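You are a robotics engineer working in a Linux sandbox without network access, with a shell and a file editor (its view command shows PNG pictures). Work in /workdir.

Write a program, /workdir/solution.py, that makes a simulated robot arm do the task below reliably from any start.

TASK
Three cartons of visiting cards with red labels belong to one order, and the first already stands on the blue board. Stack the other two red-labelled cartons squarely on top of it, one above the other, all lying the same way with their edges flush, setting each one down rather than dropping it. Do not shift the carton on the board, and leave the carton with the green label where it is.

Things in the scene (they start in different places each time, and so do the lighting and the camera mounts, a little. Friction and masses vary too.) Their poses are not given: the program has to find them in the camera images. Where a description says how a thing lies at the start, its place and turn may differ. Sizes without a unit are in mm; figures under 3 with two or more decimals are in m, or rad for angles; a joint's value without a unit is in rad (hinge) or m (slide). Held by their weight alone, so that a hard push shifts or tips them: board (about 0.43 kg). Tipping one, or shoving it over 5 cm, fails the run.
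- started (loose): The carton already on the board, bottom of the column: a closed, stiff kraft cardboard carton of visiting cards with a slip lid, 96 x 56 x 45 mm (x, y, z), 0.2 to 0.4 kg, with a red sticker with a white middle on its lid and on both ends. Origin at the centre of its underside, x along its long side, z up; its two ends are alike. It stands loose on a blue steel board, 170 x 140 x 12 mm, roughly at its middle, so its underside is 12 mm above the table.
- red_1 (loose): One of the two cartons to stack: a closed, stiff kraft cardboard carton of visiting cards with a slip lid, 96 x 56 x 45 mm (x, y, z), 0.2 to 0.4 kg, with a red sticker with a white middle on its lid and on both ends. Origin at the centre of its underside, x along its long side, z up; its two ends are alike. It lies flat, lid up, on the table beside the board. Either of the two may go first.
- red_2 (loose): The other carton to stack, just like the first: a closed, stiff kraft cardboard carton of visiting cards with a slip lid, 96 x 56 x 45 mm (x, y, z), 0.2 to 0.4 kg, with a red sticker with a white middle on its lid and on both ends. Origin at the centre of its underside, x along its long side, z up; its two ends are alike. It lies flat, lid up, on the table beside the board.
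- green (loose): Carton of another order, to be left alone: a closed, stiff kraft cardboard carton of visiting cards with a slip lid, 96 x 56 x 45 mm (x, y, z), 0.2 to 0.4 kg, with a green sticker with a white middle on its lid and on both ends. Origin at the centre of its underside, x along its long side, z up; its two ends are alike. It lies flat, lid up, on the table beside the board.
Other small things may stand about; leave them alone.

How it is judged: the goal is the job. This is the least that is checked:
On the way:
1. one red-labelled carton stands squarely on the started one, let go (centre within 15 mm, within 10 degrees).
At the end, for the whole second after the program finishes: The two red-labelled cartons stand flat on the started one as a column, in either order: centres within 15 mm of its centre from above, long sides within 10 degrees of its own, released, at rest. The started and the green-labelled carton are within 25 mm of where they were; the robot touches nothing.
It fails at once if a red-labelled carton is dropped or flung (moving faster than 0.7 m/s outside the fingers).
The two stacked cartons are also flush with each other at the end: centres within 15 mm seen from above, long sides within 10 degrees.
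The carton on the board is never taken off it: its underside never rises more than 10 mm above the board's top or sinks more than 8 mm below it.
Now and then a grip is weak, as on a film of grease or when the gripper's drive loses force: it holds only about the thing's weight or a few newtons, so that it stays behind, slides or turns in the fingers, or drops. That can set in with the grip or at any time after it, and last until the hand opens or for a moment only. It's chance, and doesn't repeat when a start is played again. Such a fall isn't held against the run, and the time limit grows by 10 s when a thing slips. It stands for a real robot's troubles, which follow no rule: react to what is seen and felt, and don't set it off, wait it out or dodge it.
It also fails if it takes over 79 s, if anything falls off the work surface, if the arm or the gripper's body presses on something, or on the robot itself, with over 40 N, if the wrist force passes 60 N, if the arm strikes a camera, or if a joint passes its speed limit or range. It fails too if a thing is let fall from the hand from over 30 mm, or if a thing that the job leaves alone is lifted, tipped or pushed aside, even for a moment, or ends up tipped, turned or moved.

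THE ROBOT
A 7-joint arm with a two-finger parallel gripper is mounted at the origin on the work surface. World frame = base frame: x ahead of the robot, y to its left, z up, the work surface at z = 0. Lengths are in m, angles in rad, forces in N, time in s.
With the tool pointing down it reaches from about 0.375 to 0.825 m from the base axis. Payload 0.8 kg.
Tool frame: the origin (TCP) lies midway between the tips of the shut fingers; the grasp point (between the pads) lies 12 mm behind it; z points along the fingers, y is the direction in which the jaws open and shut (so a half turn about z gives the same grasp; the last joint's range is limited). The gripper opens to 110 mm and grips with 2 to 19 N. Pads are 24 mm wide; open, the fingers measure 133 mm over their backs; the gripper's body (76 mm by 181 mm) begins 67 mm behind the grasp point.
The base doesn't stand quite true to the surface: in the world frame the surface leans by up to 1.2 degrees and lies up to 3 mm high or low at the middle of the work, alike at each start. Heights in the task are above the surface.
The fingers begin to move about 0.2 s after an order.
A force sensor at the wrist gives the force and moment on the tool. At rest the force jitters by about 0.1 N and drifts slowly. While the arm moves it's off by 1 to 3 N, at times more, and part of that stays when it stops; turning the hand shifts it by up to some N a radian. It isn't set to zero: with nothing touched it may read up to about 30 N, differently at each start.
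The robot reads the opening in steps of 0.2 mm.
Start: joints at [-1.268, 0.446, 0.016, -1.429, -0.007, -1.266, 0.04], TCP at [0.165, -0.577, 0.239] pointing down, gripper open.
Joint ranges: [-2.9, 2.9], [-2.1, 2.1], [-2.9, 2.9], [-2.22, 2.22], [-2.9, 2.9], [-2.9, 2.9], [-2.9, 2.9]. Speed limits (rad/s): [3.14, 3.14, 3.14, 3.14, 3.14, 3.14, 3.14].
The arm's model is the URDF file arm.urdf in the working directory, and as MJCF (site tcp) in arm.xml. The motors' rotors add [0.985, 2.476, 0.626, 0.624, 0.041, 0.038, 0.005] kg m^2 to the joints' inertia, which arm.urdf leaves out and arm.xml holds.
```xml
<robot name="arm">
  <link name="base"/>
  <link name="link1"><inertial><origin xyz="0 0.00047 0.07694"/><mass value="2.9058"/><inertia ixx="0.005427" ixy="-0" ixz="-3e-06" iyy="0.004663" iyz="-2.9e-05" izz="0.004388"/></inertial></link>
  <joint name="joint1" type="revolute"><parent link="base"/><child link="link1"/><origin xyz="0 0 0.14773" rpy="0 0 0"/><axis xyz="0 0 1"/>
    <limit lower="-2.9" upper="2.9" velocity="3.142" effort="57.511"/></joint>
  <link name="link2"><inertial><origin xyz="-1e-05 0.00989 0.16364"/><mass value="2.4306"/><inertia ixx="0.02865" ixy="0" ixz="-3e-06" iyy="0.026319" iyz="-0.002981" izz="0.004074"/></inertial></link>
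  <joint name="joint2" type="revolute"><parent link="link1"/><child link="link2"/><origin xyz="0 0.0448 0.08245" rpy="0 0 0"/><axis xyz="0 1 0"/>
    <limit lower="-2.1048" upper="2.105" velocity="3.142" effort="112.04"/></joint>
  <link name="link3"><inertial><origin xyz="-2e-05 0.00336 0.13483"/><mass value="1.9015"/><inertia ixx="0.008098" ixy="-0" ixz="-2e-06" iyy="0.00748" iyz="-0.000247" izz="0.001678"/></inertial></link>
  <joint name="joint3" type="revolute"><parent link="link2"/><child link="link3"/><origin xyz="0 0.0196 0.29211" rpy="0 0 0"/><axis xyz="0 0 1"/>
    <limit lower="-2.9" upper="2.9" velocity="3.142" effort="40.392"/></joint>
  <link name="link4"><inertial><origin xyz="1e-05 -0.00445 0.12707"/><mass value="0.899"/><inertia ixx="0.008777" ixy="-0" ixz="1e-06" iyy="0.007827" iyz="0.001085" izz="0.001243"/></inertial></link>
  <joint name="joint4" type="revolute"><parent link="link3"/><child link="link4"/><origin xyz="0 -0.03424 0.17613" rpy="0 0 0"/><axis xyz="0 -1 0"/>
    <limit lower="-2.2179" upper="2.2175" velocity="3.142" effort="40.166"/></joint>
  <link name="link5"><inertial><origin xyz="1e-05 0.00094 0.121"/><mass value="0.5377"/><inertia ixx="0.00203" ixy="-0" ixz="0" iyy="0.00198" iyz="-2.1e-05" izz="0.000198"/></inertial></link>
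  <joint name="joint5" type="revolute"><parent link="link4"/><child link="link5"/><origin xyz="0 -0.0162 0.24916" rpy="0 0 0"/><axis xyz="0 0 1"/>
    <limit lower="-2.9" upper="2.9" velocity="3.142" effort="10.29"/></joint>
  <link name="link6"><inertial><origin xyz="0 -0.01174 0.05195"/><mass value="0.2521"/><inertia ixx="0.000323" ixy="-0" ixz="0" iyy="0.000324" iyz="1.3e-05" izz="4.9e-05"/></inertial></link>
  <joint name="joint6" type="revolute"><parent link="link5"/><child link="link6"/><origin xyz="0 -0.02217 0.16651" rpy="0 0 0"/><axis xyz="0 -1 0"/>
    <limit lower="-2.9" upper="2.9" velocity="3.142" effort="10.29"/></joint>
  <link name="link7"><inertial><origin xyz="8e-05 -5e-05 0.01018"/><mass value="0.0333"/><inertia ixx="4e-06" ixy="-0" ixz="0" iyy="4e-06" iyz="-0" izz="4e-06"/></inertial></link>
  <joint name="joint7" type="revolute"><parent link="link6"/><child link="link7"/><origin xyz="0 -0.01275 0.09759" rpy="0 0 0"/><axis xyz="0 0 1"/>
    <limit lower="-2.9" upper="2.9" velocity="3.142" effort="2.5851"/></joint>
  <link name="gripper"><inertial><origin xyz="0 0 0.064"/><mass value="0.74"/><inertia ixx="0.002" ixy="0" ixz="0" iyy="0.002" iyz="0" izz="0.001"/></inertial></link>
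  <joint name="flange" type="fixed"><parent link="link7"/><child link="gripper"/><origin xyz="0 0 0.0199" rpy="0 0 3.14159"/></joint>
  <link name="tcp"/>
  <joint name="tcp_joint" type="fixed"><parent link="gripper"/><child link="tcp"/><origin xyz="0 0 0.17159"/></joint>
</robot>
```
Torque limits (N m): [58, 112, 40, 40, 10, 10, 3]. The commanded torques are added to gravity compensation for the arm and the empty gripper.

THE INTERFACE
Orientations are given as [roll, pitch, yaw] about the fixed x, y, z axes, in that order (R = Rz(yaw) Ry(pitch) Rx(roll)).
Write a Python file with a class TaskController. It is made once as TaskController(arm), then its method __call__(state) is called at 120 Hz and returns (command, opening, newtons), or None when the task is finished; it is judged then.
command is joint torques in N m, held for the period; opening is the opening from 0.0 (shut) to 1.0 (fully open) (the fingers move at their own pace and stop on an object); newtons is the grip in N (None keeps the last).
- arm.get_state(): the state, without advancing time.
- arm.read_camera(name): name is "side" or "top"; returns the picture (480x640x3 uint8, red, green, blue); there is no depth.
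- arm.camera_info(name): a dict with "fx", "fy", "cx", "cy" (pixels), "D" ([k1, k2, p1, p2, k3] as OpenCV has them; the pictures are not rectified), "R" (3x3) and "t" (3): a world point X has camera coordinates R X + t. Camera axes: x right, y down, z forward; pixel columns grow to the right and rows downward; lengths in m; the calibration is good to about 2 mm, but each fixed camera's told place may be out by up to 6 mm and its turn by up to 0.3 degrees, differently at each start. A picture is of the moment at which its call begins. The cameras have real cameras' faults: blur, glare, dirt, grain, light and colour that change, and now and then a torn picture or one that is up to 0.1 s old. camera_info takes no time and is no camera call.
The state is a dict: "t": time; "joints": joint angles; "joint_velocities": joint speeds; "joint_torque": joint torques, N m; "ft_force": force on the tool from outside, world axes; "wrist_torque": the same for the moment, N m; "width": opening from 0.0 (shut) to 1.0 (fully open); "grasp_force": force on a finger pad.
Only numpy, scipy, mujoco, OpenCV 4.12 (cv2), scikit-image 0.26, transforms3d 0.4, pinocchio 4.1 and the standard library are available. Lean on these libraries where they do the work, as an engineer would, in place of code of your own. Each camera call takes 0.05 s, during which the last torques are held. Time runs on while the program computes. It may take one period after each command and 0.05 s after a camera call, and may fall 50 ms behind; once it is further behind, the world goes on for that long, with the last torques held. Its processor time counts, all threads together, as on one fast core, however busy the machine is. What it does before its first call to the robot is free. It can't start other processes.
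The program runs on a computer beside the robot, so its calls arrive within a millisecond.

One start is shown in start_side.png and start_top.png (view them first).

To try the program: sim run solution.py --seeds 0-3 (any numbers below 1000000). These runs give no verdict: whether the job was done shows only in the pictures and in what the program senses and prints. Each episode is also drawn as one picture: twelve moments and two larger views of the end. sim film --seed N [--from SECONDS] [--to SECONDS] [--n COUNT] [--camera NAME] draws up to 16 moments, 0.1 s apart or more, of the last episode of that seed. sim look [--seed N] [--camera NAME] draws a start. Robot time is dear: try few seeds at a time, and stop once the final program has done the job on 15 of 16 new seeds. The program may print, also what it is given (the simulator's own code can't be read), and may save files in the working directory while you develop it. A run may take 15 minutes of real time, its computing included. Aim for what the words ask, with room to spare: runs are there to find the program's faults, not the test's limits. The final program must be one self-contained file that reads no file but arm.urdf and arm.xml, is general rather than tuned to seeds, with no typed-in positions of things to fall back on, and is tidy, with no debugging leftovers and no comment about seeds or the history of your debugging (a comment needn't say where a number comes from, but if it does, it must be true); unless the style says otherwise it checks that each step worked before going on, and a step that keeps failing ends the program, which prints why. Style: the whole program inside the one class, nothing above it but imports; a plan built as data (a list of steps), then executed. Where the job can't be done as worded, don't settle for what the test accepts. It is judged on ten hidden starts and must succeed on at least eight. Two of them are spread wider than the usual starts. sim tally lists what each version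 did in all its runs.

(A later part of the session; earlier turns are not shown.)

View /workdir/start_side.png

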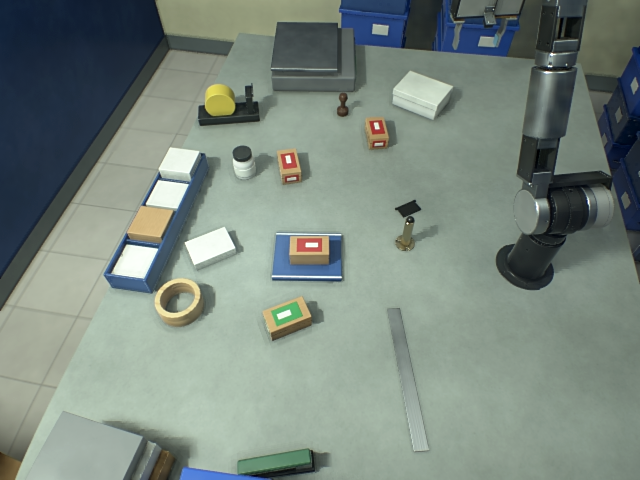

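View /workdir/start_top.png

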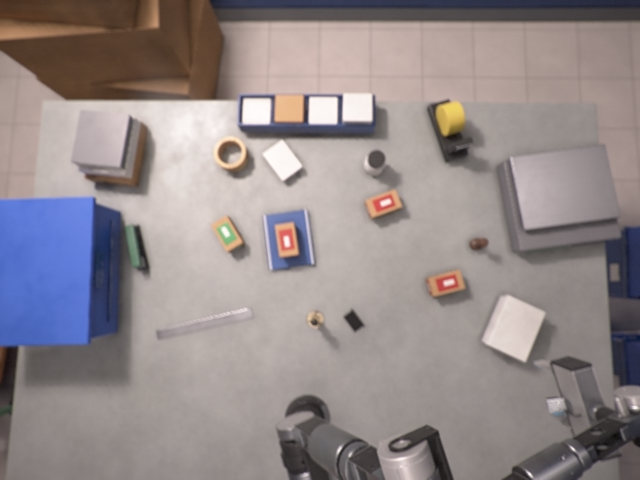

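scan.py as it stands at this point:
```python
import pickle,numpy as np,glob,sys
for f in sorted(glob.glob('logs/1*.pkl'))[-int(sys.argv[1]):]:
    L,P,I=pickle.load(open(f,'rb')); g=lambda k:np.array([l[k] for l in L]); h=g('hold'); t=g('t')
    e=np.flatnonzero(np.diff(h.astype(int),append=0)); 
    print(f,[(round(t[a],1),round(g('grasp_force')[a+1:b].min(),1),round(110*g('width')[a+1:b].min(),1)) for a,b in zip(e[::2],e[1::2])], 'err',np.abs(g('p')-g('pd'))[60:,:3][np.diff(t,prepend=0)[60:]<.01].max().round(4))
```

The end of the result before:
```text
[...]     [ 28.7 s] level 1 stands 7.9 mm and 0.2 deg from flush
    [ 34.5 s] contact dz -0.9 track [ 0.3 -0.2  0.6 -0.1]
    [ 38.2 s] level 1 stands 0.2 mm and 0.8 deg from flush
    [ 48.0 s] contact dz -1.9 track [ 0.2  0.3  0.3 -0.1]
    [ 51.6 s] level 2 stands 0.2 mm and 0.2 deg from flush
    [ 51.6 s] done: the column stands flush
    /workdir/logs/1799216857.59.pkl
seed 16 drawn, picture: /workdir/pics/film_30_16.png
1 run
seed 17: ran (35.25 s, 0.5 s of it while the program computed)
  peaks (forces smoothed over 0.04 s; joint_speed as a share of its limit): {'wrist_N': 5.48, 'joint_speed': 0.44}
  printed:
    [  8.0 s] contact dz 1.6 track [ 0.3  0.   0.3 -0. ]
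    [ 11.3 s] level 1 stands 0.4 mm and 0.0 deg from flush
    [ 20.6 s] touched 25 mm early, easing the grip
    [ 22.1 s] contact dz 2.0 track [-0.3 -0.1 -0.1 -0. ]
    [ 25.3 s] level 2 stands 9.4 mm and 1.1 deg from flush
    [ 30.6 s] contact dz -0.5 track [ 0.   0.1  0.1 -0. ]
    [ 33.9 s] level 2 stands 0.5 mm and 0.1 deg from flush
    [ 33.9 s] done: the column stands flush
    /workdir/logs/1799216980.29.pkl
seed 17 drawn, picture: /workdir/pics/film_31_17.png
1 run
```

```bash
cd /workdir; sed -n 1,345p solution.py; awk 'length>100' solution.py
```

```text
import itertools
from types import SimpleNamespace

import cv2
import mujoco
import numpy as np
from numpy.lib.stride_tricks import sliding_window_view
from scipy.interpolate import CubicSpline
from scipy.optimize import least_squares
from scipy.special import expit


class TaskController:
    """Stacks the two loose red-labelled cartons on the one that stands on the blue board.

    The plan is a list of steps, each a generator that yields once per control period and
    raises Fault if its check fails. After a fault the hand withdraws, the cameras look again
    and the plan resumes at the lowest level of the column that is not yet flush. A carton
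    that stands askew on the column is gripped again and re-seated by the same steps.

    A pose is (x, y, z, yaw): of the lid's centre for a carton, of the TCP for the hand.
    """

    class Fault(Exception):
        """A step did not work, but the job can go on."""

    class Abort(Exception):
        """The job cannot go on."""

    # Cartons (m, rad). A lid's rectangles are (half length, half width, offset along the lid).
    LENGTH, WIDTH, HEIGHT, BOARD_HEIGHT = 0.096, 0.056, 0.045, 0.012
    LID, STICKER, PATCH = (0.048, 0.028, 0.0), (0.0307, 0.0197, 0.0), (0.0156, 0.0072, 0.0062)
    FLUSH = (0.002, np.radians(1.5))        # offset and turn beyond which a carton is re-seated
    NEARLY_FLUSH = (0.005, np.radians(3))   # accepted once re-seats or time have run out
    COLUMN_RADIUS = 0.05

    # Vision.
    CAMERA_WEIGHTS = {"top": 0.6, "side": 0.4}
    KRAFT, WHITE = (200, 145, 95), (240, 235, 230)
    LABELS = {"red": (215, 60, 55), "green": (70, 175, 90)}
    SEARCH_X, SEARCH_Y, SEARCH_Z, CELL = (0.2, 0.88), (-0.62, 0.62), 0.075, 0.003
    MATCH_TURNS, MIN_MATCH = np.radians(np.arange(0, 360, 15)), 0.6
    MATCH_SPAN, MATCH_REACH = 35, 5         # cells: a template's side; how far it is slid
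    FIT_RANGE = np.array([0.1, 0.1, 0.1, 0.4])

    # Hand.
    STROKE, GRIP_FORCE, LOOSE_FORCE = 0.110, 19.0, 2.0
    OPENINGS = (0.092, 0.076, 0.108, 0.068)  # tried in turn when the way down is blocked
    TIP_DEPTH = 0.027                       # of the fingertips below the lid
    BODY_SIZE, BODY_HEIGHT = (0.076, 0.181), 0.079
    TRANSIT_Z, CREEP_SPEED = 0.19, 0.012
    CARRY_GAP, RESEAT_GAP = 0.035, 0.006    # between the held carton and the column

    # Arm.
    PERIOD = 1 / 120
    BANDWIDTH = np.array([24, 24, 24, 24, 30, 30, 40.0])
    DRY_FRICTION = np.array([1.8, 3.8, 0.7, 2.1, 0.3, 0.28, 0.1])
    VISCOUS_FRICTION = np.array([1.0, 1.0, 0.5, 1.4, 0.25, 0.25, 0.13])
    MAX_TORQUE = np.array([57, 112, 40, 40, 10, 10, 2.5])
    JOINT_SPEED, ELBOW_LIMIT, WRIST_LIMIT = 1.9, -2.19, 2.6

    # Limits on retrying.
    TIME_LIMIT, SLIP_ALLOWANCE, RESEAT_TIME, CARTON_TIME = 79.0, 10.0, 12.0, 15.0
    MAX_FAULTS, MAX_RESEATS, MAX_LOOKS = 3, 2, 4

    def __init__(self, arm):
        cv2.setNumThreads(1)
        self.arm = arm
        self.model = mujoco.MjModel.from_xml_path("arm.xml")
        self.model.opt.gravity[:] = 0       # the robot compensates gravity itself
        self.data = mujoco.MjData(self.model)
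        self.templates = {label: self.make_templates(rgb) for label, rgb in self.LABELS.items()}
        self.cameras = {name: self.make_camera(name) for name in self.CAMERA_WEIGHTS}

        self.state = None
        self.q_ref, self.v_ref, self.a_ref, self.integral = np.zeros((4, 7))
        self.pose = self.home = None
        self.resting = False
        self.opening, self.force = self.STROKE, self.GRIP_FORCE
        self.free_opening = self.OPENINGS[0]
        self.holding = self.carrying = False

        self.base = None                    # the carton on the board
        self.top, self.top_level = None, 0  # the uppermost carton of the column
        self.loose, self.others = [], []    # red cartons off the column; green ones
        self.move = None                    # the pick and place under way
        self.bias = np.zeros(3)             # x, y, yaw as the cameras see it, less the arm's own
        self.bias_cov = np.diag([0.006, 0.006, 0.015]) ** 2
        self.blocked = 0
        self.reseats = {1: 0, 2: 0}
        self.deadline = self.TIME_LIMIT

        self.plan = self.build_plan()
        self.program = self.execute()

    def __call__(self, state):
        self.state = state
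        try:
            next(self.program)
        except StopIteration:
            return None
        return self.torques(), self.opening / self.STROKE, self.force

    # ------------------------------------------------------------------ plan

    def build_plan(self):
        """The steps, as (level of the column, action)."""
        per_carton = [self.approach, self.grip, self.lift, self.carry, self.set_down,
                      self.withdraw, self.inspect]
        return [(0, self.survey)] + [(level, action) for level in (1, 2) for action in per_carton]

    def execute(self):
        self.q_ref = np.array(self.state["joints"])
        self.pose = self.hand_pose()
        self.home = self.pose.copy()
        faults = dict.fromkeys(self.plan, 0)
        index = 0
        try:
            while index < len(self.plan):
                step = level, action = self.plan[index]
                try:
                    yield from action(level)
                except self.Fault as fault:
                    name = f"{action.__name__} (level {level})"
                    self.report(f"{name}: {fault}")
                    if self.holding:
                        yield from self.put_back()
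                    yield from self.withdraw(level)
                    faults[step] += 1
                    if faults[step] > self.MAX_FAULTS:
                        raise self.Abort(f"{name} keeps failing: {fault}")
                    yield from self.look()
                    index = self.resume_index()
                else:
                    index = self.resume_index() if action == self.inspect else index + 1
            self.report("done: the column stands flush")
        except self.Abort as reason:
            self.report(f"giving up: {reason}")

    def resume_index(self):
        """Where the plan goes on, judged by the column as it was last seen."""
        level = self.top_level
        if level == 0 or self.top_is_flush():
            level += 1
        starts = [i for i, (step_level, _) in enumerate(self.plan) if step_level == level]
        return starts[0] if starts else len(self.plan)

    def top_is_flush(self):
        offset, turn = self.misfit()
        needed = self.RESEAT_TIME + (2 - self.top_level) * (self.CARTON_TIME + self.RESEAT_TIME)
        exhausted = self.reseats[self.top_level] >= self.MAX_RESEATS
        hurried = self.state["t"] + needed > self.deadline
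        max_offset, max_turn = self.NEARLY_FLUSH if exhausted or hurried else self.FLUSH
        if offset <= max_offset and turn <= max_turn:
            return True
        if self.reseats[self.top_level] > self.MAX_RESEATS:
            raise self.Abort(f"re-seating does not bring level {self.top_level} flush")
        if self.state["t"] + self.RESEAT_TIME > self.deadline:
            raise self.Abort(f"no time is left to bring level {self.top_level} flush")
        return False

    def misfit(self):
        """Offset and turn of the column's top carton against the one on the board."""
        return self.distance(self.top, self.base), abs(self.wrap(self.top[3] - self.base[3]))

    def report(self, text):
        print(f"[{self.state['t']:5.1f} s] {text}")

    # ----------------------------------------------------------------- steps

    def survey(self, level):
        """Finds the carton on the board and the two to stack."""
        for _ in range(self.MAX_LOOKS):
            yield from self.look()
            if len(self.loose) == 2:
                return
        if not self.loose:
            raise self.Abort("no loose red-labelled carton is in sight")

    def approach(self, level):
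        """Chooses the carton for this level and brings the open fingers down around it."""
        reseat = self.top_level == level
        if reseat:
            self.reseats[level] += 1
            carton = self.top
        elif self.loose:
            # The nearer one goes first, while the column is still too low to be in the way.
            carton = min(self.loose, key=lambda c: self.distance(c, self.base))
        else:
            raise self.Fault("no red-labelled carton lies lid up in sight")
        goal = self.base + [0, 0, level * self.HEIGHT, 0]
        depth = self.TIP_DEPTH if reseat else self.grip_depth(carton)
        pick, place = self.hand_poses(carton, goal, depth)
        self.move = SimpleNamespace(carton=carton, pick=pick, place=place, reseat=reseat,
                                    held_true=False)

        self.opening = self.free_opening = self.OPENINGS[self.blocked % len(self.OPENINGS)]
        yield from self.go(self.at_height(pick, max(self.TRANSIT_Z, carton[2] + 0.04)), 0.75)
        yield from self.go(self.at_height(pick, carton[2] + 0.012), 0.35)
        if (yield from self.lower_to(pick[2], 0.05, 7.0)):
            self.blocked += 1
            raise self.Fault("the fingers met something on the way down")
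        self.blocked = 0

    def grip(self, level):
        self.opening, self.force = 0.0, self.GRIP_FORCE
        yield from self.wait(1.2, until=lambda: self.state["grasp_force"] > 0.9 * self.GRIP_FORCE)
        yield from self.wait(0.1)
        if abs(self.gap() - self.WIDTH) > 0.004:
            raise self.Fault(f"the fingers closed to {1000 * self.gap():.0f} mm")
        if self.state["grasp_force"] < 0.9 * self.GRIP_FORCE:
            raise self.Fault(f"the grip is only {self.state['grasp_force']:.1f} N")
        self.move.gripped_at = self.hand_pose()
        self.holding = self.carrying = True

    def lift(self, level):
        gap = self.RESEAT_GAP if self.move.reseat else self.CARRY_GAP
        yield from self.go(self.at_height(self.pose, self.move.place[2] + gap), 0.2)

    def carry(self, level):
        over_column = self.at_height(self.move.place, self.pose[2])
        yield from self.go(over_column, 0.4, self.detour(over_column))

    def set_down(self, level):
        self.move.held_true = yield from self.land(self.move.place[2])
        self.move.released_at = self.hand_pose()
        self.top_level = level

    def put_back(self):
        """Returns a carton that is coming loose to where it was picked up."""
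        pick = self.move.pick
        over_start = self.at_height(pick, self.pose[2])
        try:
            yield from self.go(over_start, 0.4, self.detour(over_start))
            yield from self.go(self.at_height(pick, min(self.pose[2], pick[2] + 0.055)), 0.2)
            yield from self.land(pick[2])
        except self.Fault as fault:
            self.report(f"put_back: {fault}")

    def land(self, z):
        """Lowers the carton until it is borne; returns whether that was felt where expected."""
        self.carrying = False
        felt = yield from self.lower_to(z - 0.008, 0.03, 3.5, creep=0.011)
        early = self.pose[2] > z + 0.005
        if early:
            # It has slid or turned in the fingers: a loose grip lets it settle flat.
            self.report(f"touched {1000 * (self.pose[2] - z):.0f} mm early, easing the grip")
            self.holding, self.force = False, self.LOOSE_FORCE
            yield from self.wait(0.3)
            yield from self.lower_to(z + 0.002, 0.025, 8.0)
        elif not felt:
            # The hand is lower than the carton can go, so the grip has given way to it.
            self.report("no push felt on landing: the carton has slid up in the fingers")
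        return felt and not early

    def withdraw(self, level):
        """Lets go, rises straight up and leaves the cameras' view."""
        self.holding = self.carrying = False
        self.opening, self.force = self.free_opening, self.GRIP_FORCE
        yield from self.wait(1.5, until=lambda: self.gap() > self.opening - 0.004)
        if self.gap() < self.WIDTH + 0.005:
            raise self.Abort("the fingers do not open")
        yield from self.go(self.at_height(self.pose, max(self.TRANSIT_Z, self.pose[2] + 0.02)), 0.3)
        yield from self.go(self.home, 0.75)

    def inspect(self, level):
        """Checks that the carton stands on the column, and learns from where it stands."""
        yield from self.look()
        if self.top_level != level:
            raise self.Fault("the carton is not on the column")
        offset, turn = self.misfit()
        self.report(f"level {level} stands {1000 * offset:.1f} mm and "
                    f"{np.degrees(turn):.1f} deg from flush")
        if self.move.held_true:
            self.learn_bias(self.move, self.top)

    # ---------------------------------------------------- grasps and routes

    def hand_poses(self, carton, goal, depth):
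        """The hand's poses at pick and place, with the half turns that suit the last joint."""
        shift = np.array([self.bias[0], self.bias[1], depth, self.bias[2]])
        pick, place = carton - shift, goal - shift
        options = []
        for i, j in itertools.product((-1, 0, 1), repeat=2):
            poses = pick + [0, 0, 0, i * np.pi], place + [0, 0, 0, j * np.pi]
            first, last = (np.arctan2(p[1], p[0]) - p[3] for p in poses)
            if max(abs(first), abs(last)) < self.WRIST_LIMIT:
                options.append((abs(first) + abs(last) + 3 * abs(last - first), poses))
        return min(options, key=lambda option: option[0])[1]

    def grip_depth(self, carton):
        """The usual depth, or less where the gripper's body would come down on the column."""
        def footprint(pose, size):
            return tuple(1000 * pose[:2]), tuple(1000 * np.array(size)), np.degrees(pose[3])

        body = footprint(carton, np.add(self.BODY_SIZE, 0.02))
        column = footprint(self.top, (self.LENGTH, self.WIDTH))
        if cv2.rotatedRectangleIntersection(body, column)[0] == cv2.INTERSECT_NONE:
            return self.TIP_DEPTH
        return min(self.TIP_DEPTH, carton[2] + self.BODY_HEIGHT - self.top[2] - 0.005)

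    def detour(self, goal):
        """The radial bulge of the route that keeps the load from passing over other cartons."""
        cartons = self.others + [c for c in self.loose if c is not self.move.carton]
        if self.move.reseat or not cartons:
            return 0.0

        def cost(bulge):
            route = self.route(goal, bulge)
            radius = np.hypot(route[:, 0], route[:, 1])
            if bulge and not 0.41 < radius[len(radius) // 2] < 0.7:
                return np.inf
            clearance = min(self.distance(p, c) for p in route for c in cartons)
            return 0.1 * abs(bulge) - min(clearance, 0.11)

        return min(np.arange(-6, 7) * 0.02, key=cost)

    def learn_bias(self, move, seen):
        """Kalman update of the offset between cameras and arm from one pick and place.

        The fingers centre and square the carton across its width; along its length it stays
        where it was gripped.
        """
        start, end = move.gripped_at, move.released_at
        along_start, along_end = self.heading(start[3]), self.heading(end[3])
        across_end = self.heading(end[3] + np.pi / 2)
        overhang = (move.carton - start)[:2] @ along_start
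        offset = (seen - end)[:2]
        measured = np.array([offset @ along_end - overhang, offset @ across_end,
                             self.wrap(seen[3] - end[3])])
        h = np.array([[*(along_end - along_start), 0], [*across_end, 0], [0, 0, 1]])
        noise = np.diag([0.003, 0.0007, 0.008]) ** 2
        cov = self.bias_cov + np.diag([0.0005, 0.0005, 0.002]) ** 2
        gain = cov @ h.T @ np.linalg.inv(h @ cov @ h.T + noise)
        self.bias = self.bias + gain @ (measured - h @ self.bias)
        self.bias_cov = cov - gain @ h @ cov

    # ---------------------------------------------------------------- motion

    def wait(self, seconds, until=lambda: False):
        end = self.state["t"] + seconds
        while self.state["t"] < end and not until():
            yield from self.tick()

    def tick(self):
```

```bash
cd /workdir; python - <<'E'
s=open('solution.py').read()
def rep(a,b):
    global s
    assert s.count(a)==1,a
    s=s.replace(a,b)
rep("""        self.resting = False
        self.opening, self.force = self.STROKE, self.GRIP_FORCE
        self.free_opening = self.OPENINGS[0]
        self.holding = self.carrying = False
""","""        self.resting = False                # no torque: the joints' friction holds the arm
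        self.opening, self.force = self.STROKE, self.GRIP_FORCE
        self.free_opening = self.OPENINGS[0]
        self.holding = False                # the fingers are watched for a lost carton
        self.carrying = False               # and for a weakening grip
""")
rep("""    FIT_RANGE = np.array([0.1, 0.1, 0.1, 0.4])
""","""    FIT_RANGE = np.array([0.1, 0.1, 0.1, 0.4])      # how far a fit may move a matched pose
""")
rep("(0.076, 0.181), 0.079\n","(0.076, 0.181), 0.079  # its height is above the fingertips\n")
open('solution.py','w').write(s)
E
python - <<'E'
import pickle,glob,numpy as np
from solution import TaskController as T
I=pickle.load(open(sorted(glob.glob('logs/1*.pkl'))[0],'rb'))[2]
class A:
    def camera_info(s,n): return I[n]
c=T(A()); q0=np.array([-1.268, 0.446, 0.016, -1.429, -0.007, -1.266, 0.04])
for r in(.37,.39,.42,.78,.82):
  for az in(-.9,.9):
    c.q_ref=q0.copy(); c.pose=c.hand_pose(q0)
    try:
      for z in(.19,.057,.016,.155):
        R=c.route(np.array([r*np.cos(az),r*np.sin(az),z,az+2.5])); p=c.joint_path(R); c.q_ref=p(1); c.pose=R[-1]
        if z==.016: P,Rm,_=c.forward_kinematics(c.q_ref); o=(c.q_ref.round(2),np.degrees(np.arccos(-Rm[2,2])).round(1),np.linalg.norm(P-c.pose[:3]).round(4))
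      print(r,az,*o)
    except T.Abort as e: print(r,az,e)
E
sim run solution.py --seeds 100-107
```

```text
0.37 -0.9 [-0.88  0.41  0.02 -2.19  0.03 -0.65 -2.49] 6.3 0.0003
0.37 0.9 [ 0.92  0.41  0.02 -2.19  0.03 -0.65 -2.49] 6.3 0.0003
0.39 -0.9 [-0.87  0.4   0.02 -2.19  0.01 -0.59 -2.46] 2.4 0.0001
0.39 0.9 [ 0.93  0.4   0.02 -2.19  0.01 -0.59 -2.46] 2.4 0.0001
0.42 -0.9 [-0.86  0.43  0.02 -2.15 -0.01 -0.57 -2.44] 0.0 0.0
0.42 0.9 [ 0.94  0.43  0.02 -2.15 -0.01 -0.57 -2.44] 0.0 0.0
0.78 -0.9 [-0.88  1.02  0.02 -0.97 -0.01 -1.15 -2.47] 0.0 0.0
0.78 0.9 [ 0.92  1.02  0.02 -0.97 -0.01 -1.15 -2.47] 0.0 0.0
0.82 -0.9 [-0.88  1.13  0.02 -0.75 -0.02 -1.26 -2.47] 0.0 0.0
0.82 0.9 [ 0.92  1.13  0.02 -0.75 -0.02 -1.26 -2.47] 0.0 0.0
seed 100: ran (34.99 s, 0.47 s of it while the program computed)
  peaks (forces smoothed over 0.04 s; joint_speed as a share of its limit): {'wrist_N': 4.22, 'joint_speed': 0.41}
  printed:
    [ 11.6 s] level 1 stands 3.9 mm and 0.8 deg from flush
    [ 20.5 s] level 1 stands 0.3 mm and 0.2 deg from flush
    [ 33.7 s] level 2 stands 0.9 mm and 0.4 deg from flush
    [ 33.7 s] done: the column stands flush
seed 101: ran (35.68 s, 0.41 s of it while the program computed)
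  peaks (forces smoothed over 0.04 s; joint_speed as a share of its limit): {'wrist_N': 4.0, 'joint_speed': 0.6}
  printed:
    [ 12.1 s] level 1 stands 3.9 mm and 0.3 deg from flush
    [ 21.6 s] level 1 stands 0.6 mm and 0.5 deg from flush
    [ 34.4 s] level 2 stands 0.3 mm and 0.2 deg from flush
    [ 34.4 s] done: the column stands flush
seed 102: ran (38.29 s, 0.39 s of it while the program computed)
  peaks (forces smoothed over 0.04 s; joint_speed as a share of its limit): {'wrist_N': 3.36, 'joint_speed': 0.4}
  printed:
    [ 11.2 s] level 1 stands 1.5 mm and 0.1 deg from flush
    [ 16.7 s] lift (level 2): the grip weakened
    [ 18.3 s] no push felt on landing: the carton has slid up in the fingers
    [ 37.0 s] level 2 stands 1.0 mm and 0.1 deg from flush
    [ 37.0 s] done: the column stands flush
seed 103: ran (42.81 s, 0.47 s of it while the program computed)
  peaks (forces smoothed over 0.04 s; joint_speed as a share of its limit): {'wrist_N': 4.75, 'joint_speed': 0.6}
  printed:
    [ 11.3 s] level 1 stands 9.1 mm and 0.3 deg from flush
    [ 20.4 s] level 1 stands 0.3 mm and 0.5 deg from flush
    [ 32.5 s] level 2 stands 3.4 mm and 0.0 deg from flush
    [ 41.5 s] level 2 stands 0.4 mm and 0.1 deg from flush
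    [ 41.5 s] done: the column stands flush
seed 104: ran (37.3 s, 0.58 s of it while the program computed)
  peaks (forces smoothed over 0.04 s; joint_speed as a share of its limit): {'wrist_N': 3.69, 'joint_speed': 0.4}
  printed:
    [ 13.6 s] level 1 stands 6.4 mm and 0.4 deg from flush
    [ 23.9 s] level 1 stands 0.1 mm and 0.2 deg from flush
    [ 36.0 s] level 2 stands 0.6 mm and 0.2 deg from flush
    [ 36.0 s] done: the column stands flush
seed 105: ran (46.67 s, 0.47 s of it while the program computed)
  peaks (forces smoothed over 0.04 s; joint_speed as a share of its limit): {'wrist_N': 3.86, 'joint_speed': 0.61}
  printed:
    [ 13.7 s] level 1 stands 3.7 mm and 0.4 deg from flush
    [ 23.7 s] level 1 stands 0.4 mm and 0.2 deg from flush
    [ 35.7 s] level 2 stands 7.8 mm and 0.5 deg from flush
    [ 45.4 s] level 2 stands 0.6 mm and 1.3 deg from flush
    [ 45.4 s] done: the column stands flush
seed 106: ran (43.37 s, 0.42 s of it while the program computed)
  peaks (forces smoothed over 0.04 s; joint_speed as a share of its limit): {'wrist_N': 4.3, 'joint_speed': 0.45}
  printed:
    [ 12.4 s] level 1 stands 3.3 mm and 0.2 deg from flush
    [ 21.8 s] level 1 stands 0.4 mm and 0.0 deg from flush
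    [ 33.0 s] level 2 stands 2.3 mm and 0.5 deg from flush
    [ 42.1 s] level 2 stands 0.4 mm and 0.3 deg from flush
    [ 42.1 s] done: the column stands flush
seed 107: ran (37.18 s, 0.5 s of it while the program computed)
  peaks (forces smoothed over 0.04 s; joint_speed as a share of its limit): {'wrist_N': 3.33, 'joint_speed': 0.6}
  printed:
    [ 13.7 s] level 1 stands 3.7 mm and 0.2 deg from flush
    [ 23.8 s] level 1 stands 0.3 mm and 0.1 deg from flush
    [ 35.9 s] level 2 stands 0.9 mm and 0.6 deg from flush
    [ 35.9 s] done: the column stands flush
seed 100 drawn, picture: /workdir/pics/film_39_100.png
seed 101 drawn, picture: /workdir/pics/film_39_101.png
seed 102 drawn, picture: /workdir/pics/film_39_102.png
seed 103 drawn, picture: /workdir/pics/film_39_103.png
seed 104 drawn, picture: /workdir/pics/film_39_104.png
seed 105 drawn, picture: /workdir/pics/film_39_105.png
seed 106 drawn, picture: /workdir/pics/film_39_106.png
seed 107 drawn, picture: /workdir/pics/film_39_107.png
8 run
```

```bash
cd /workdir; sim run solution.py --seeds 108-115 | grep -v drawn; cat > sheet.py <<'E'
import cv2,glob,numpy as np
for name,seeds in(('a',range(100,108)),('b',range(108,116))):
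    rows=[]
    for s in seeds:
        im=cv2.imread(glob.glob(f'pics/film_*_{s}.png')[0])
        first=cv2.resize(im[30:190,70:230],(420,420),interpolation=cv2.INTER_CUBIC)
        last=cv2.resize(im[675+60:675+380,600+140:600+460],(420,420),interpolation=cv2.INTER_CUBIC)
        cv2.putText(first,str(s),(5,25),0,.8,(0,255,255),2); rows.append(np.hstack([first,last]))
    cv2.imwrite(f'pics/{name}.png',np.vstack([np.hstack(rows[i:i+2]) for i in range(0,8,2)]))
E
python sheet.py; sim tally
```

View /workdir/pics/a.png

View /workdir/pics/b.png

```text
seed 108: ran (33.57 s, 0.62 s of it while the program computed)
  peaks (forces smoothed over 0.04 s; joint_speed as a share of its limit): {'wrist_N': 4.0, 'joint_speed': 0.6}
  printed:
    [ 11.8 s] level 1 stands 3.5 mm and 0.4 deg from flush
    [ 20.8 s] level 1 stands 0.3 mm and 0.2 deg from flush
    [ 32.3 s] level 2 stands 0.9 mm and 0.1 deg from flush
    [ 32.3 s] done: the column stands flush
seed 109: ran (28.21 s, 0.36 s of it while the program computed)
  peaks (forces smoothed over 0.04 s; joint_speed as a share of its limit): {'wrist_N': 3.37, 'joint_speed': 0.6}
  printed:
    [ 13.7 s] level 1 stands 1.9 mm and 0.1 deg from flush
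    [ 26.9 s] level 2 stands 0.5 mm and 0.7 deg from flush
    [ 26.9 s] done: the column stands flush
seed 110: ran (56.97 s, 0.72 s of it while the program computed)
  peaks (forces smoothed over 0.04 s; joint_speed as a share of its limit): {'wrist_N': 4.68, 'joint_speed': 0.6}
  printed:
    [ 13.7 s] level 1 stands 5.9 mm and 0.4 deg from flush
    [ 23.9 s] level 1 stands 0.2 mm and 0.3 deg from flush
    [ 28.6 s] lift (level 2): the grip weakened
    [ 28.8 s] put_back: the carton slipped out of the fingers
    [ 40.9 s] touched 7 mm early, easing the grip
    [ 45.7 s] level 2 stands 4.3 mm and 0.1 deg from flush
    [ 55.7 s] level 2 stands 0.1 mm and 0.3 deg from flush
    [ 55.7 s] done: the column stands flush
seed 111: ran (36.04 s, 0.47 s of it while the program computed)
  peaks (forces smoothed over 0.04 s; joint_speed as a share of its limit): {'wrist_N': 5.74, 'joint_speed': 0.6}
  printed:
    [ 13.1 s] level 1 stands 6.1 mm and 0.6 deg from flush
    [ 22.3 s] level 1 stands 0.4 mm and 0.1 deg from flush
    [ 34.7 s] level 2 stands 0.7 mm and 0.0 deg from flush
    [ 34.7 s] done: the column stands flush
seed 112: ran (25.32 s, 0.43 s of it while the program computed)
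  peaks (forces smoothed over 0.04 s; joint_speed as a share of its limit): {'wrist_N': 4.75, 'joint_speed': 0.54}
  printed:
    [ 12.0 s] level 1 stands 1.1 mm and 0.6 deg from flush
    [ 24.0 s] level 2 stands 0.3 mm and 0.1 deg from flush
    [ 24.0 s] done: the column stands flush
seed 113: ran (45.94 s, 0.82 s of it while the program computed)
  peaks (forces smoothed over 0.04 s; joint_speed as a share of its limit): {'wrist_N': 4.01, 'joint_speed': 0.6}
  printed:
    [ 12.5 s] level 1 stands 5.3 mm and 0.6 deg from flush
    [ 21.9 s] level 1 stands 0.1 mm and 0.3 deg from flush
    [ 35.5 s] level 2 stands 2.5 mm and 0.1 deg from flush
    [ 44.6 s] level 2 stands 0.3 mm and 0.1 deg from flush
    [ 44.6 s] done: the column stands flush
seed 114: ran (35.05 s, 0.57 s of it while the program computed)
  peaks (forces smoothed over 0.04 s; joint_speed as a share of its limit): {'wrist_N': 4.4, 'joint_speed': 0.6}
  printed:
    [ 12.6 s] level 1 stands 5.3 mm and 0.2 deg from flush
    [ 21.7 s] level 1 stands 0.4 mm and 0.2 deg from flush
    [ 33.8 s] level 2 stands 1.3 mm and 0.5 deg from flush
    [ 33.8 s] done: the column stands flush
seed 115: ran (26.97 s, 0.4 s of it while the program computed)
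  peaks (forces smoothed over 0.04 s; joint_speed as a share of its limit): {'wrist_N': 3.86, 'joint_speed': 0.43}
  printed:
    [ 11.8 s] level 1 stands 1.3 mm and 0.2 deg from flush
    [ 25.7 s] level 2 stands 0.5 mm and 0.1 deg from flush
    [ 25.7 s] done: the column stands flush
8 run
version 1, cap.py: 12 runs, on seeds 0-11; peak wrist force 0 N, highest fall 0 mm, largest shift of a thing to be left alone 0 mm
version 2, probe.py: 1 runs, on seeds 2; peak wrist force 5 N, highest fall 0 mm, largest shift of a thing to be left alone 0 mm
version 3, dev.py: 4 runs, on seeds 0-3; peak wrist force 5 N, highest fall 0 mm, largest shift of a thing to be left alone 0 mm
version 4, dev.py: 8 runs, on seeds 4-11; peak wrist force 5 N, highest fall 0 mm, largest shift of a thing to be left alone 0 mm
version 5, t1.py: 2 runs, on seeds 12-13; peak wrist force 6 N, highest fall 105 mm, largest shift of a thing to be left alone 1 mm
version 6, t2.py: 1 runs, on seeds 14; peak wrist force 3 N, highest fall 0 mm, largest shift of a thing to be left alone 0 mm
version 7, t1.py: 1 runs, on seeds 15; peak wrist force 5 N, highest fall 0 mm, largest shift of a thing to be left alone 0 mm
version 8, t2.py: 1 runs, on seeds 16; peak wrist force 4 N, highest fall 0 mm, largest shift of a thing to be left alone 0 mm
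version 9, t3.py: 1 runs, on seeds 17; peak wrist force 6 N, highest fall 4 mm, largest shift of a thing to be left alone 0 mm
version 10, solution.py as it stands: 16 runs, on seeds 100-115; peak wrist force 6 N, highest fall 0 mm, largest shift of a thing to be left alone 0 mm
```

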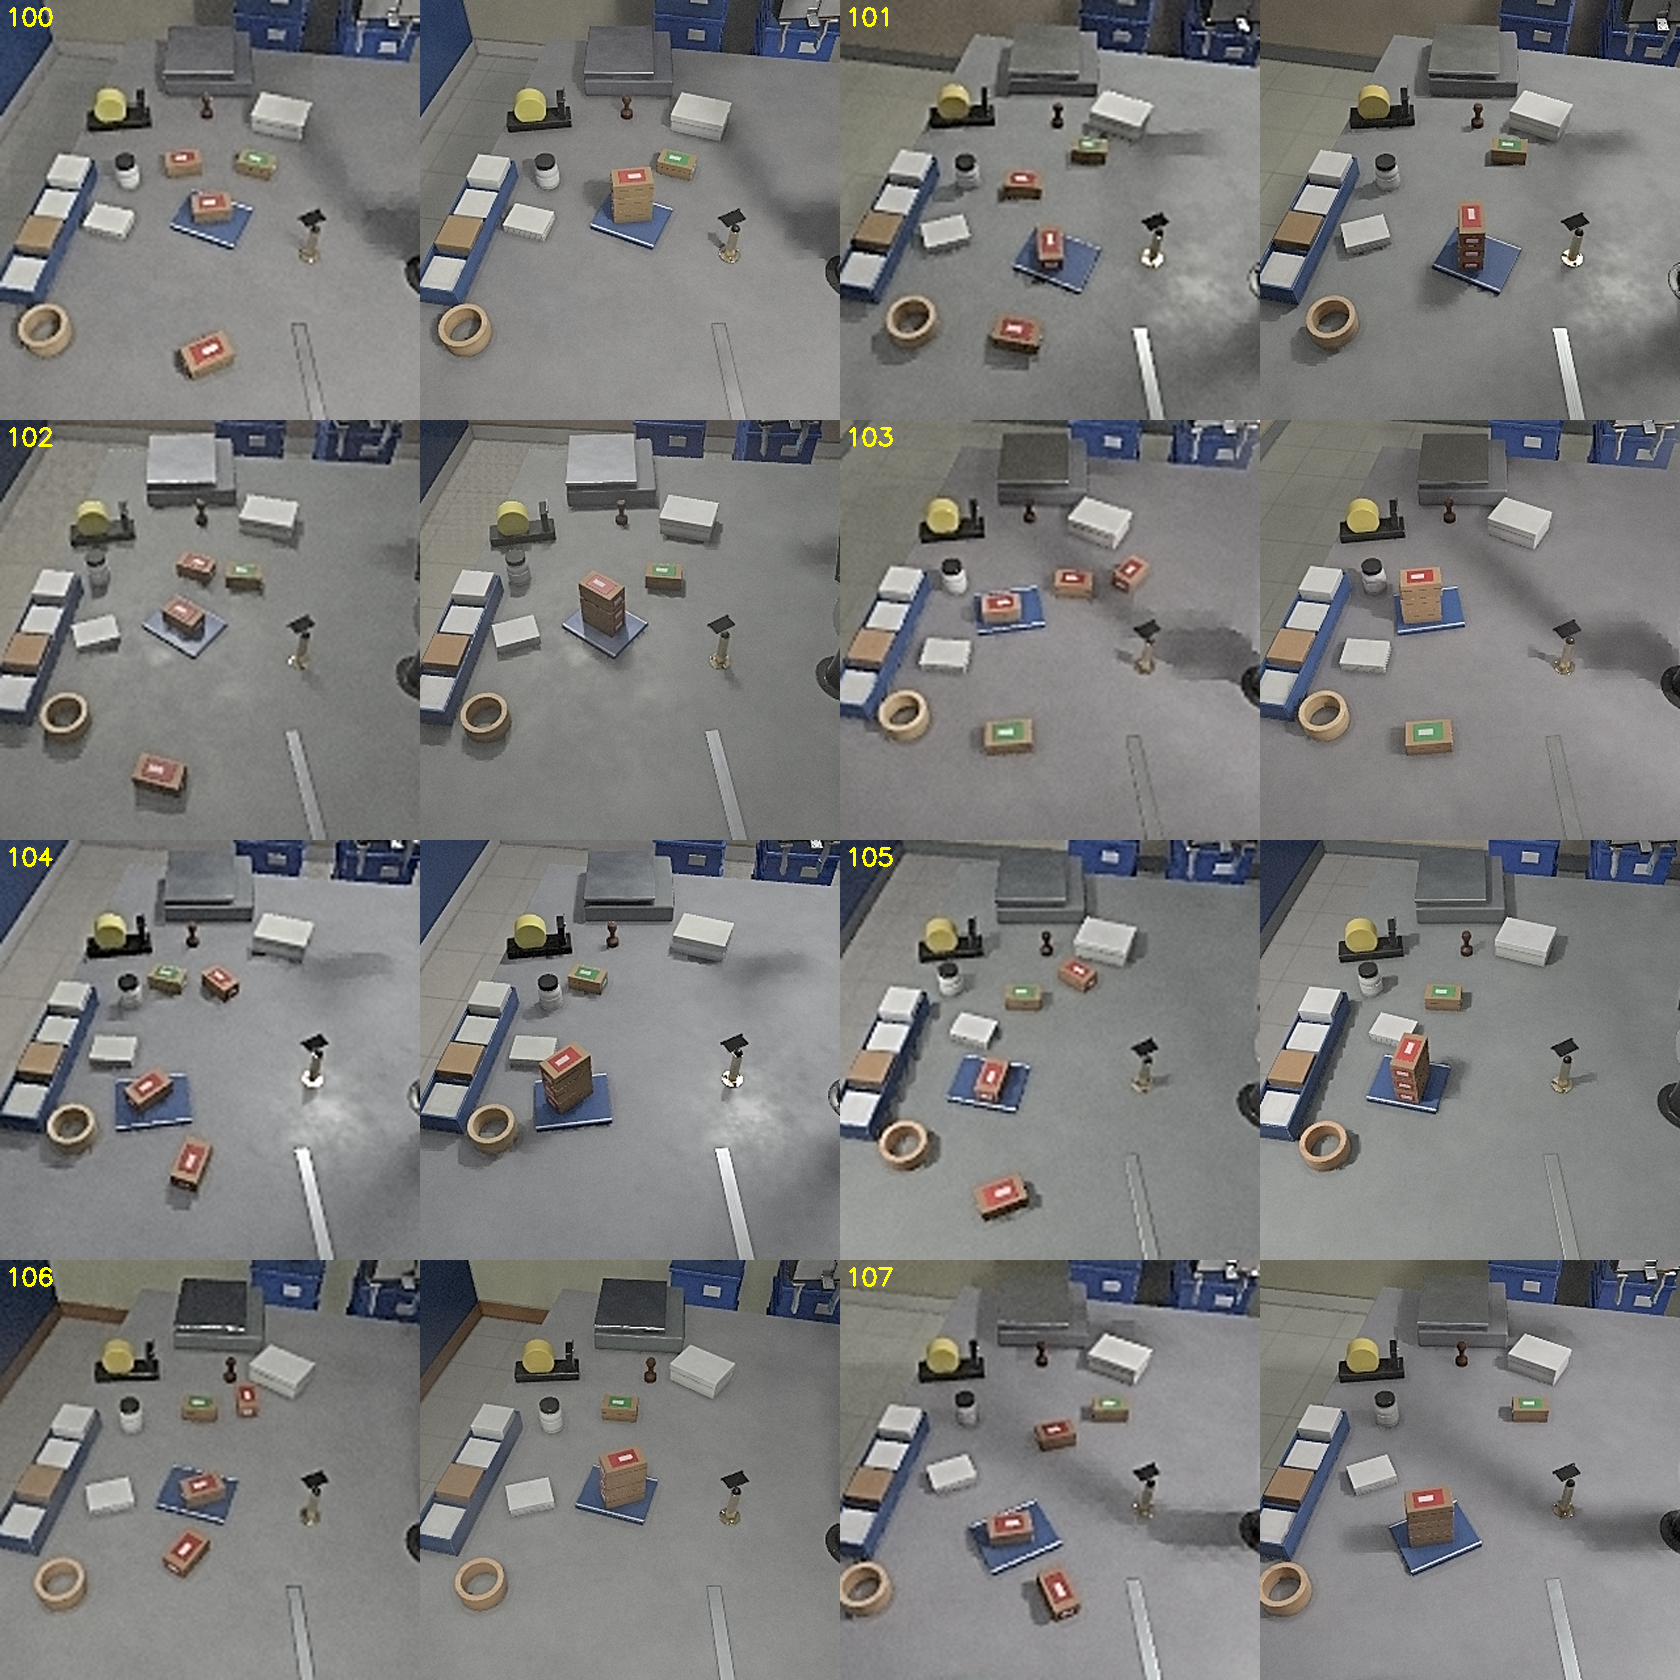

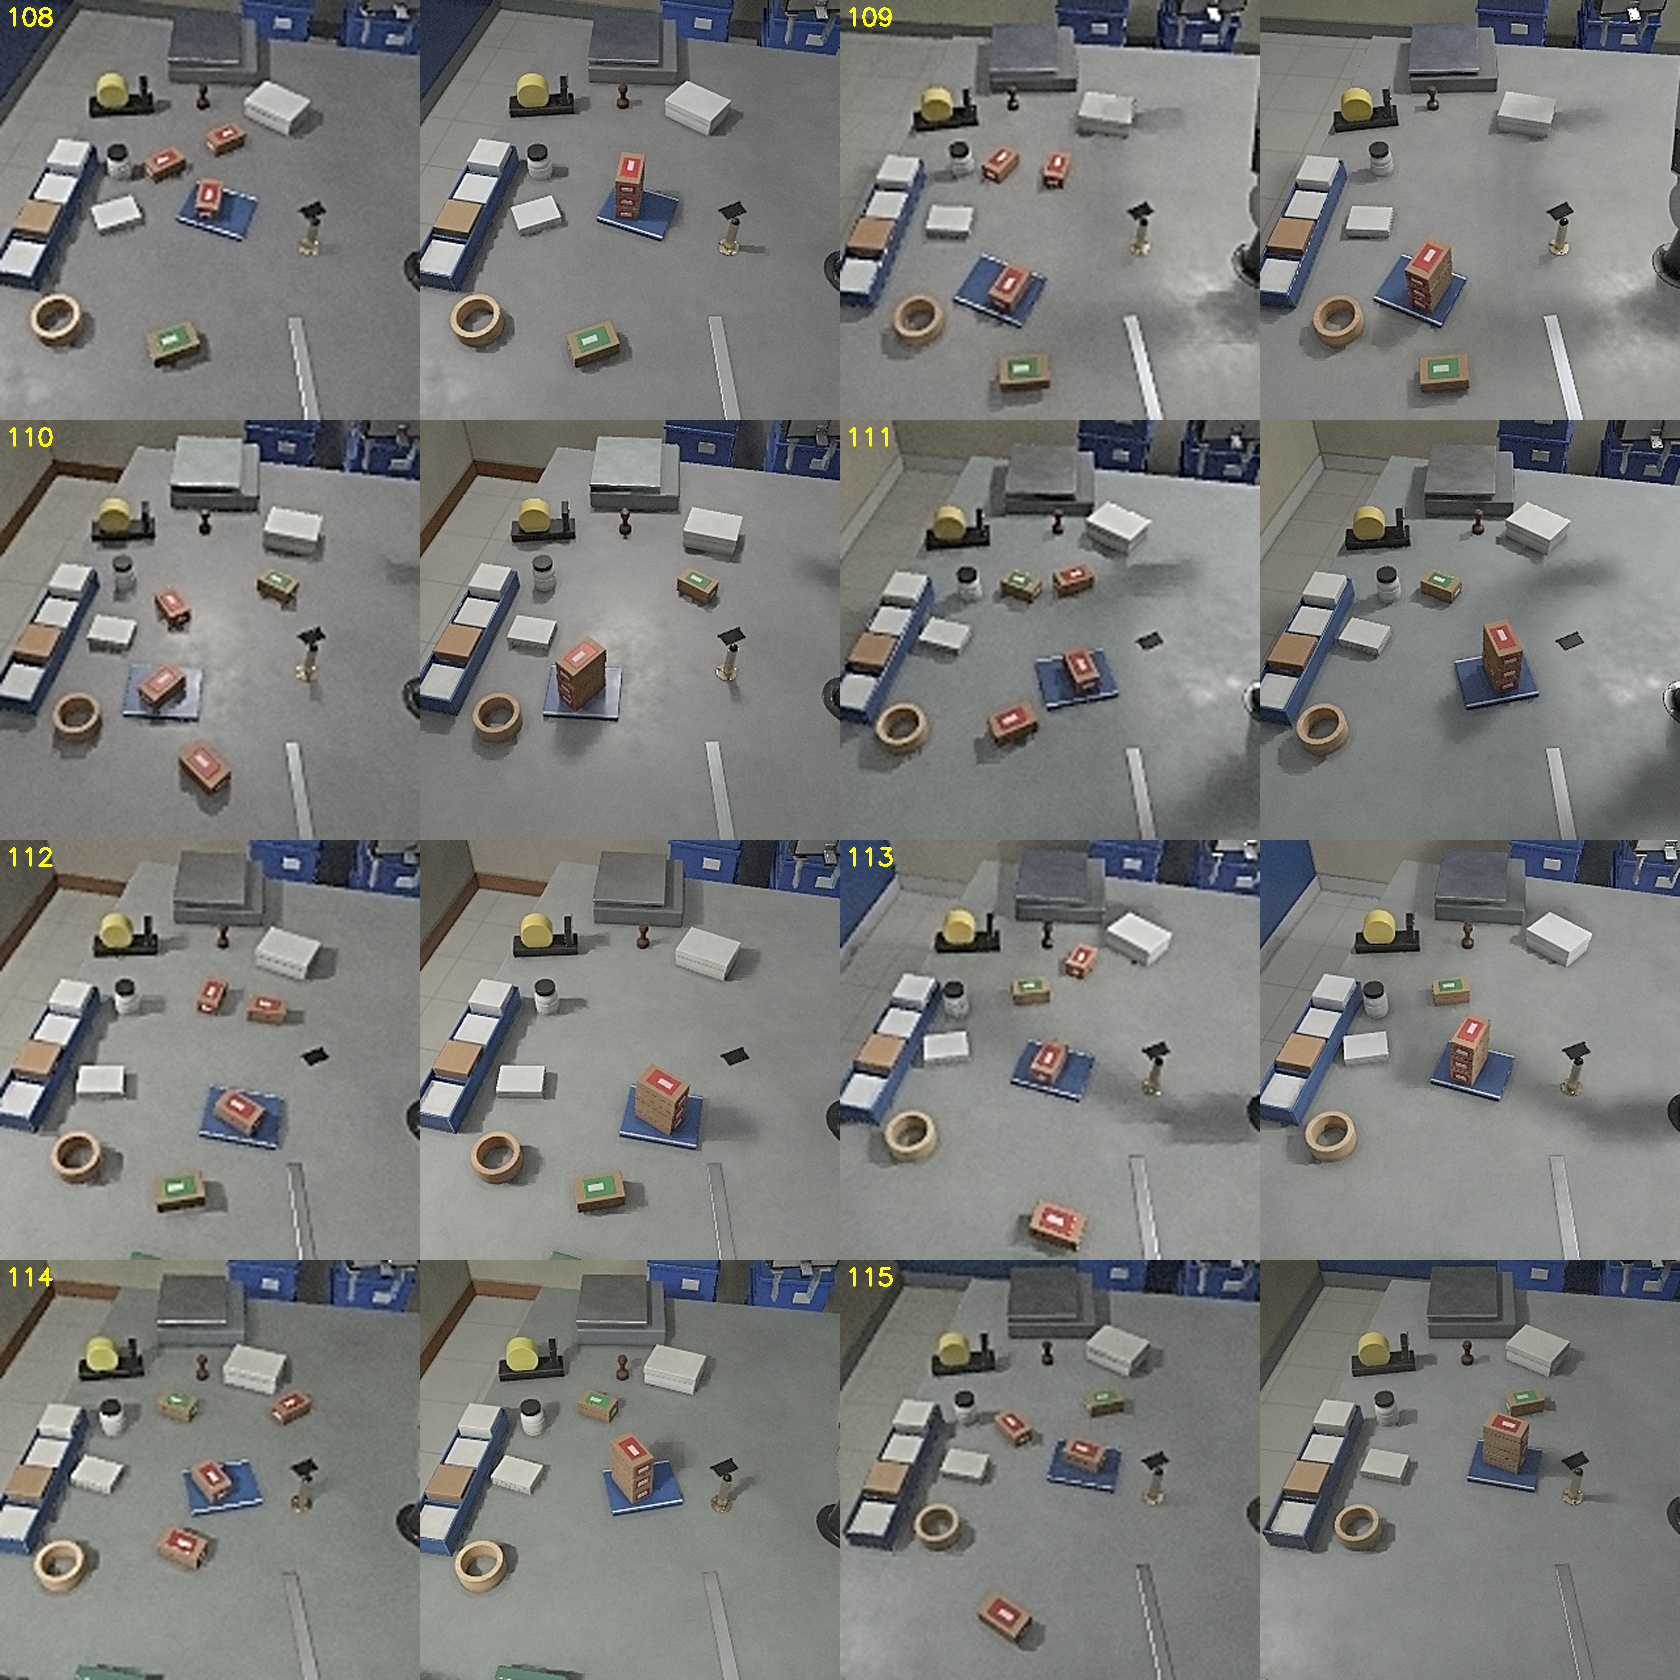

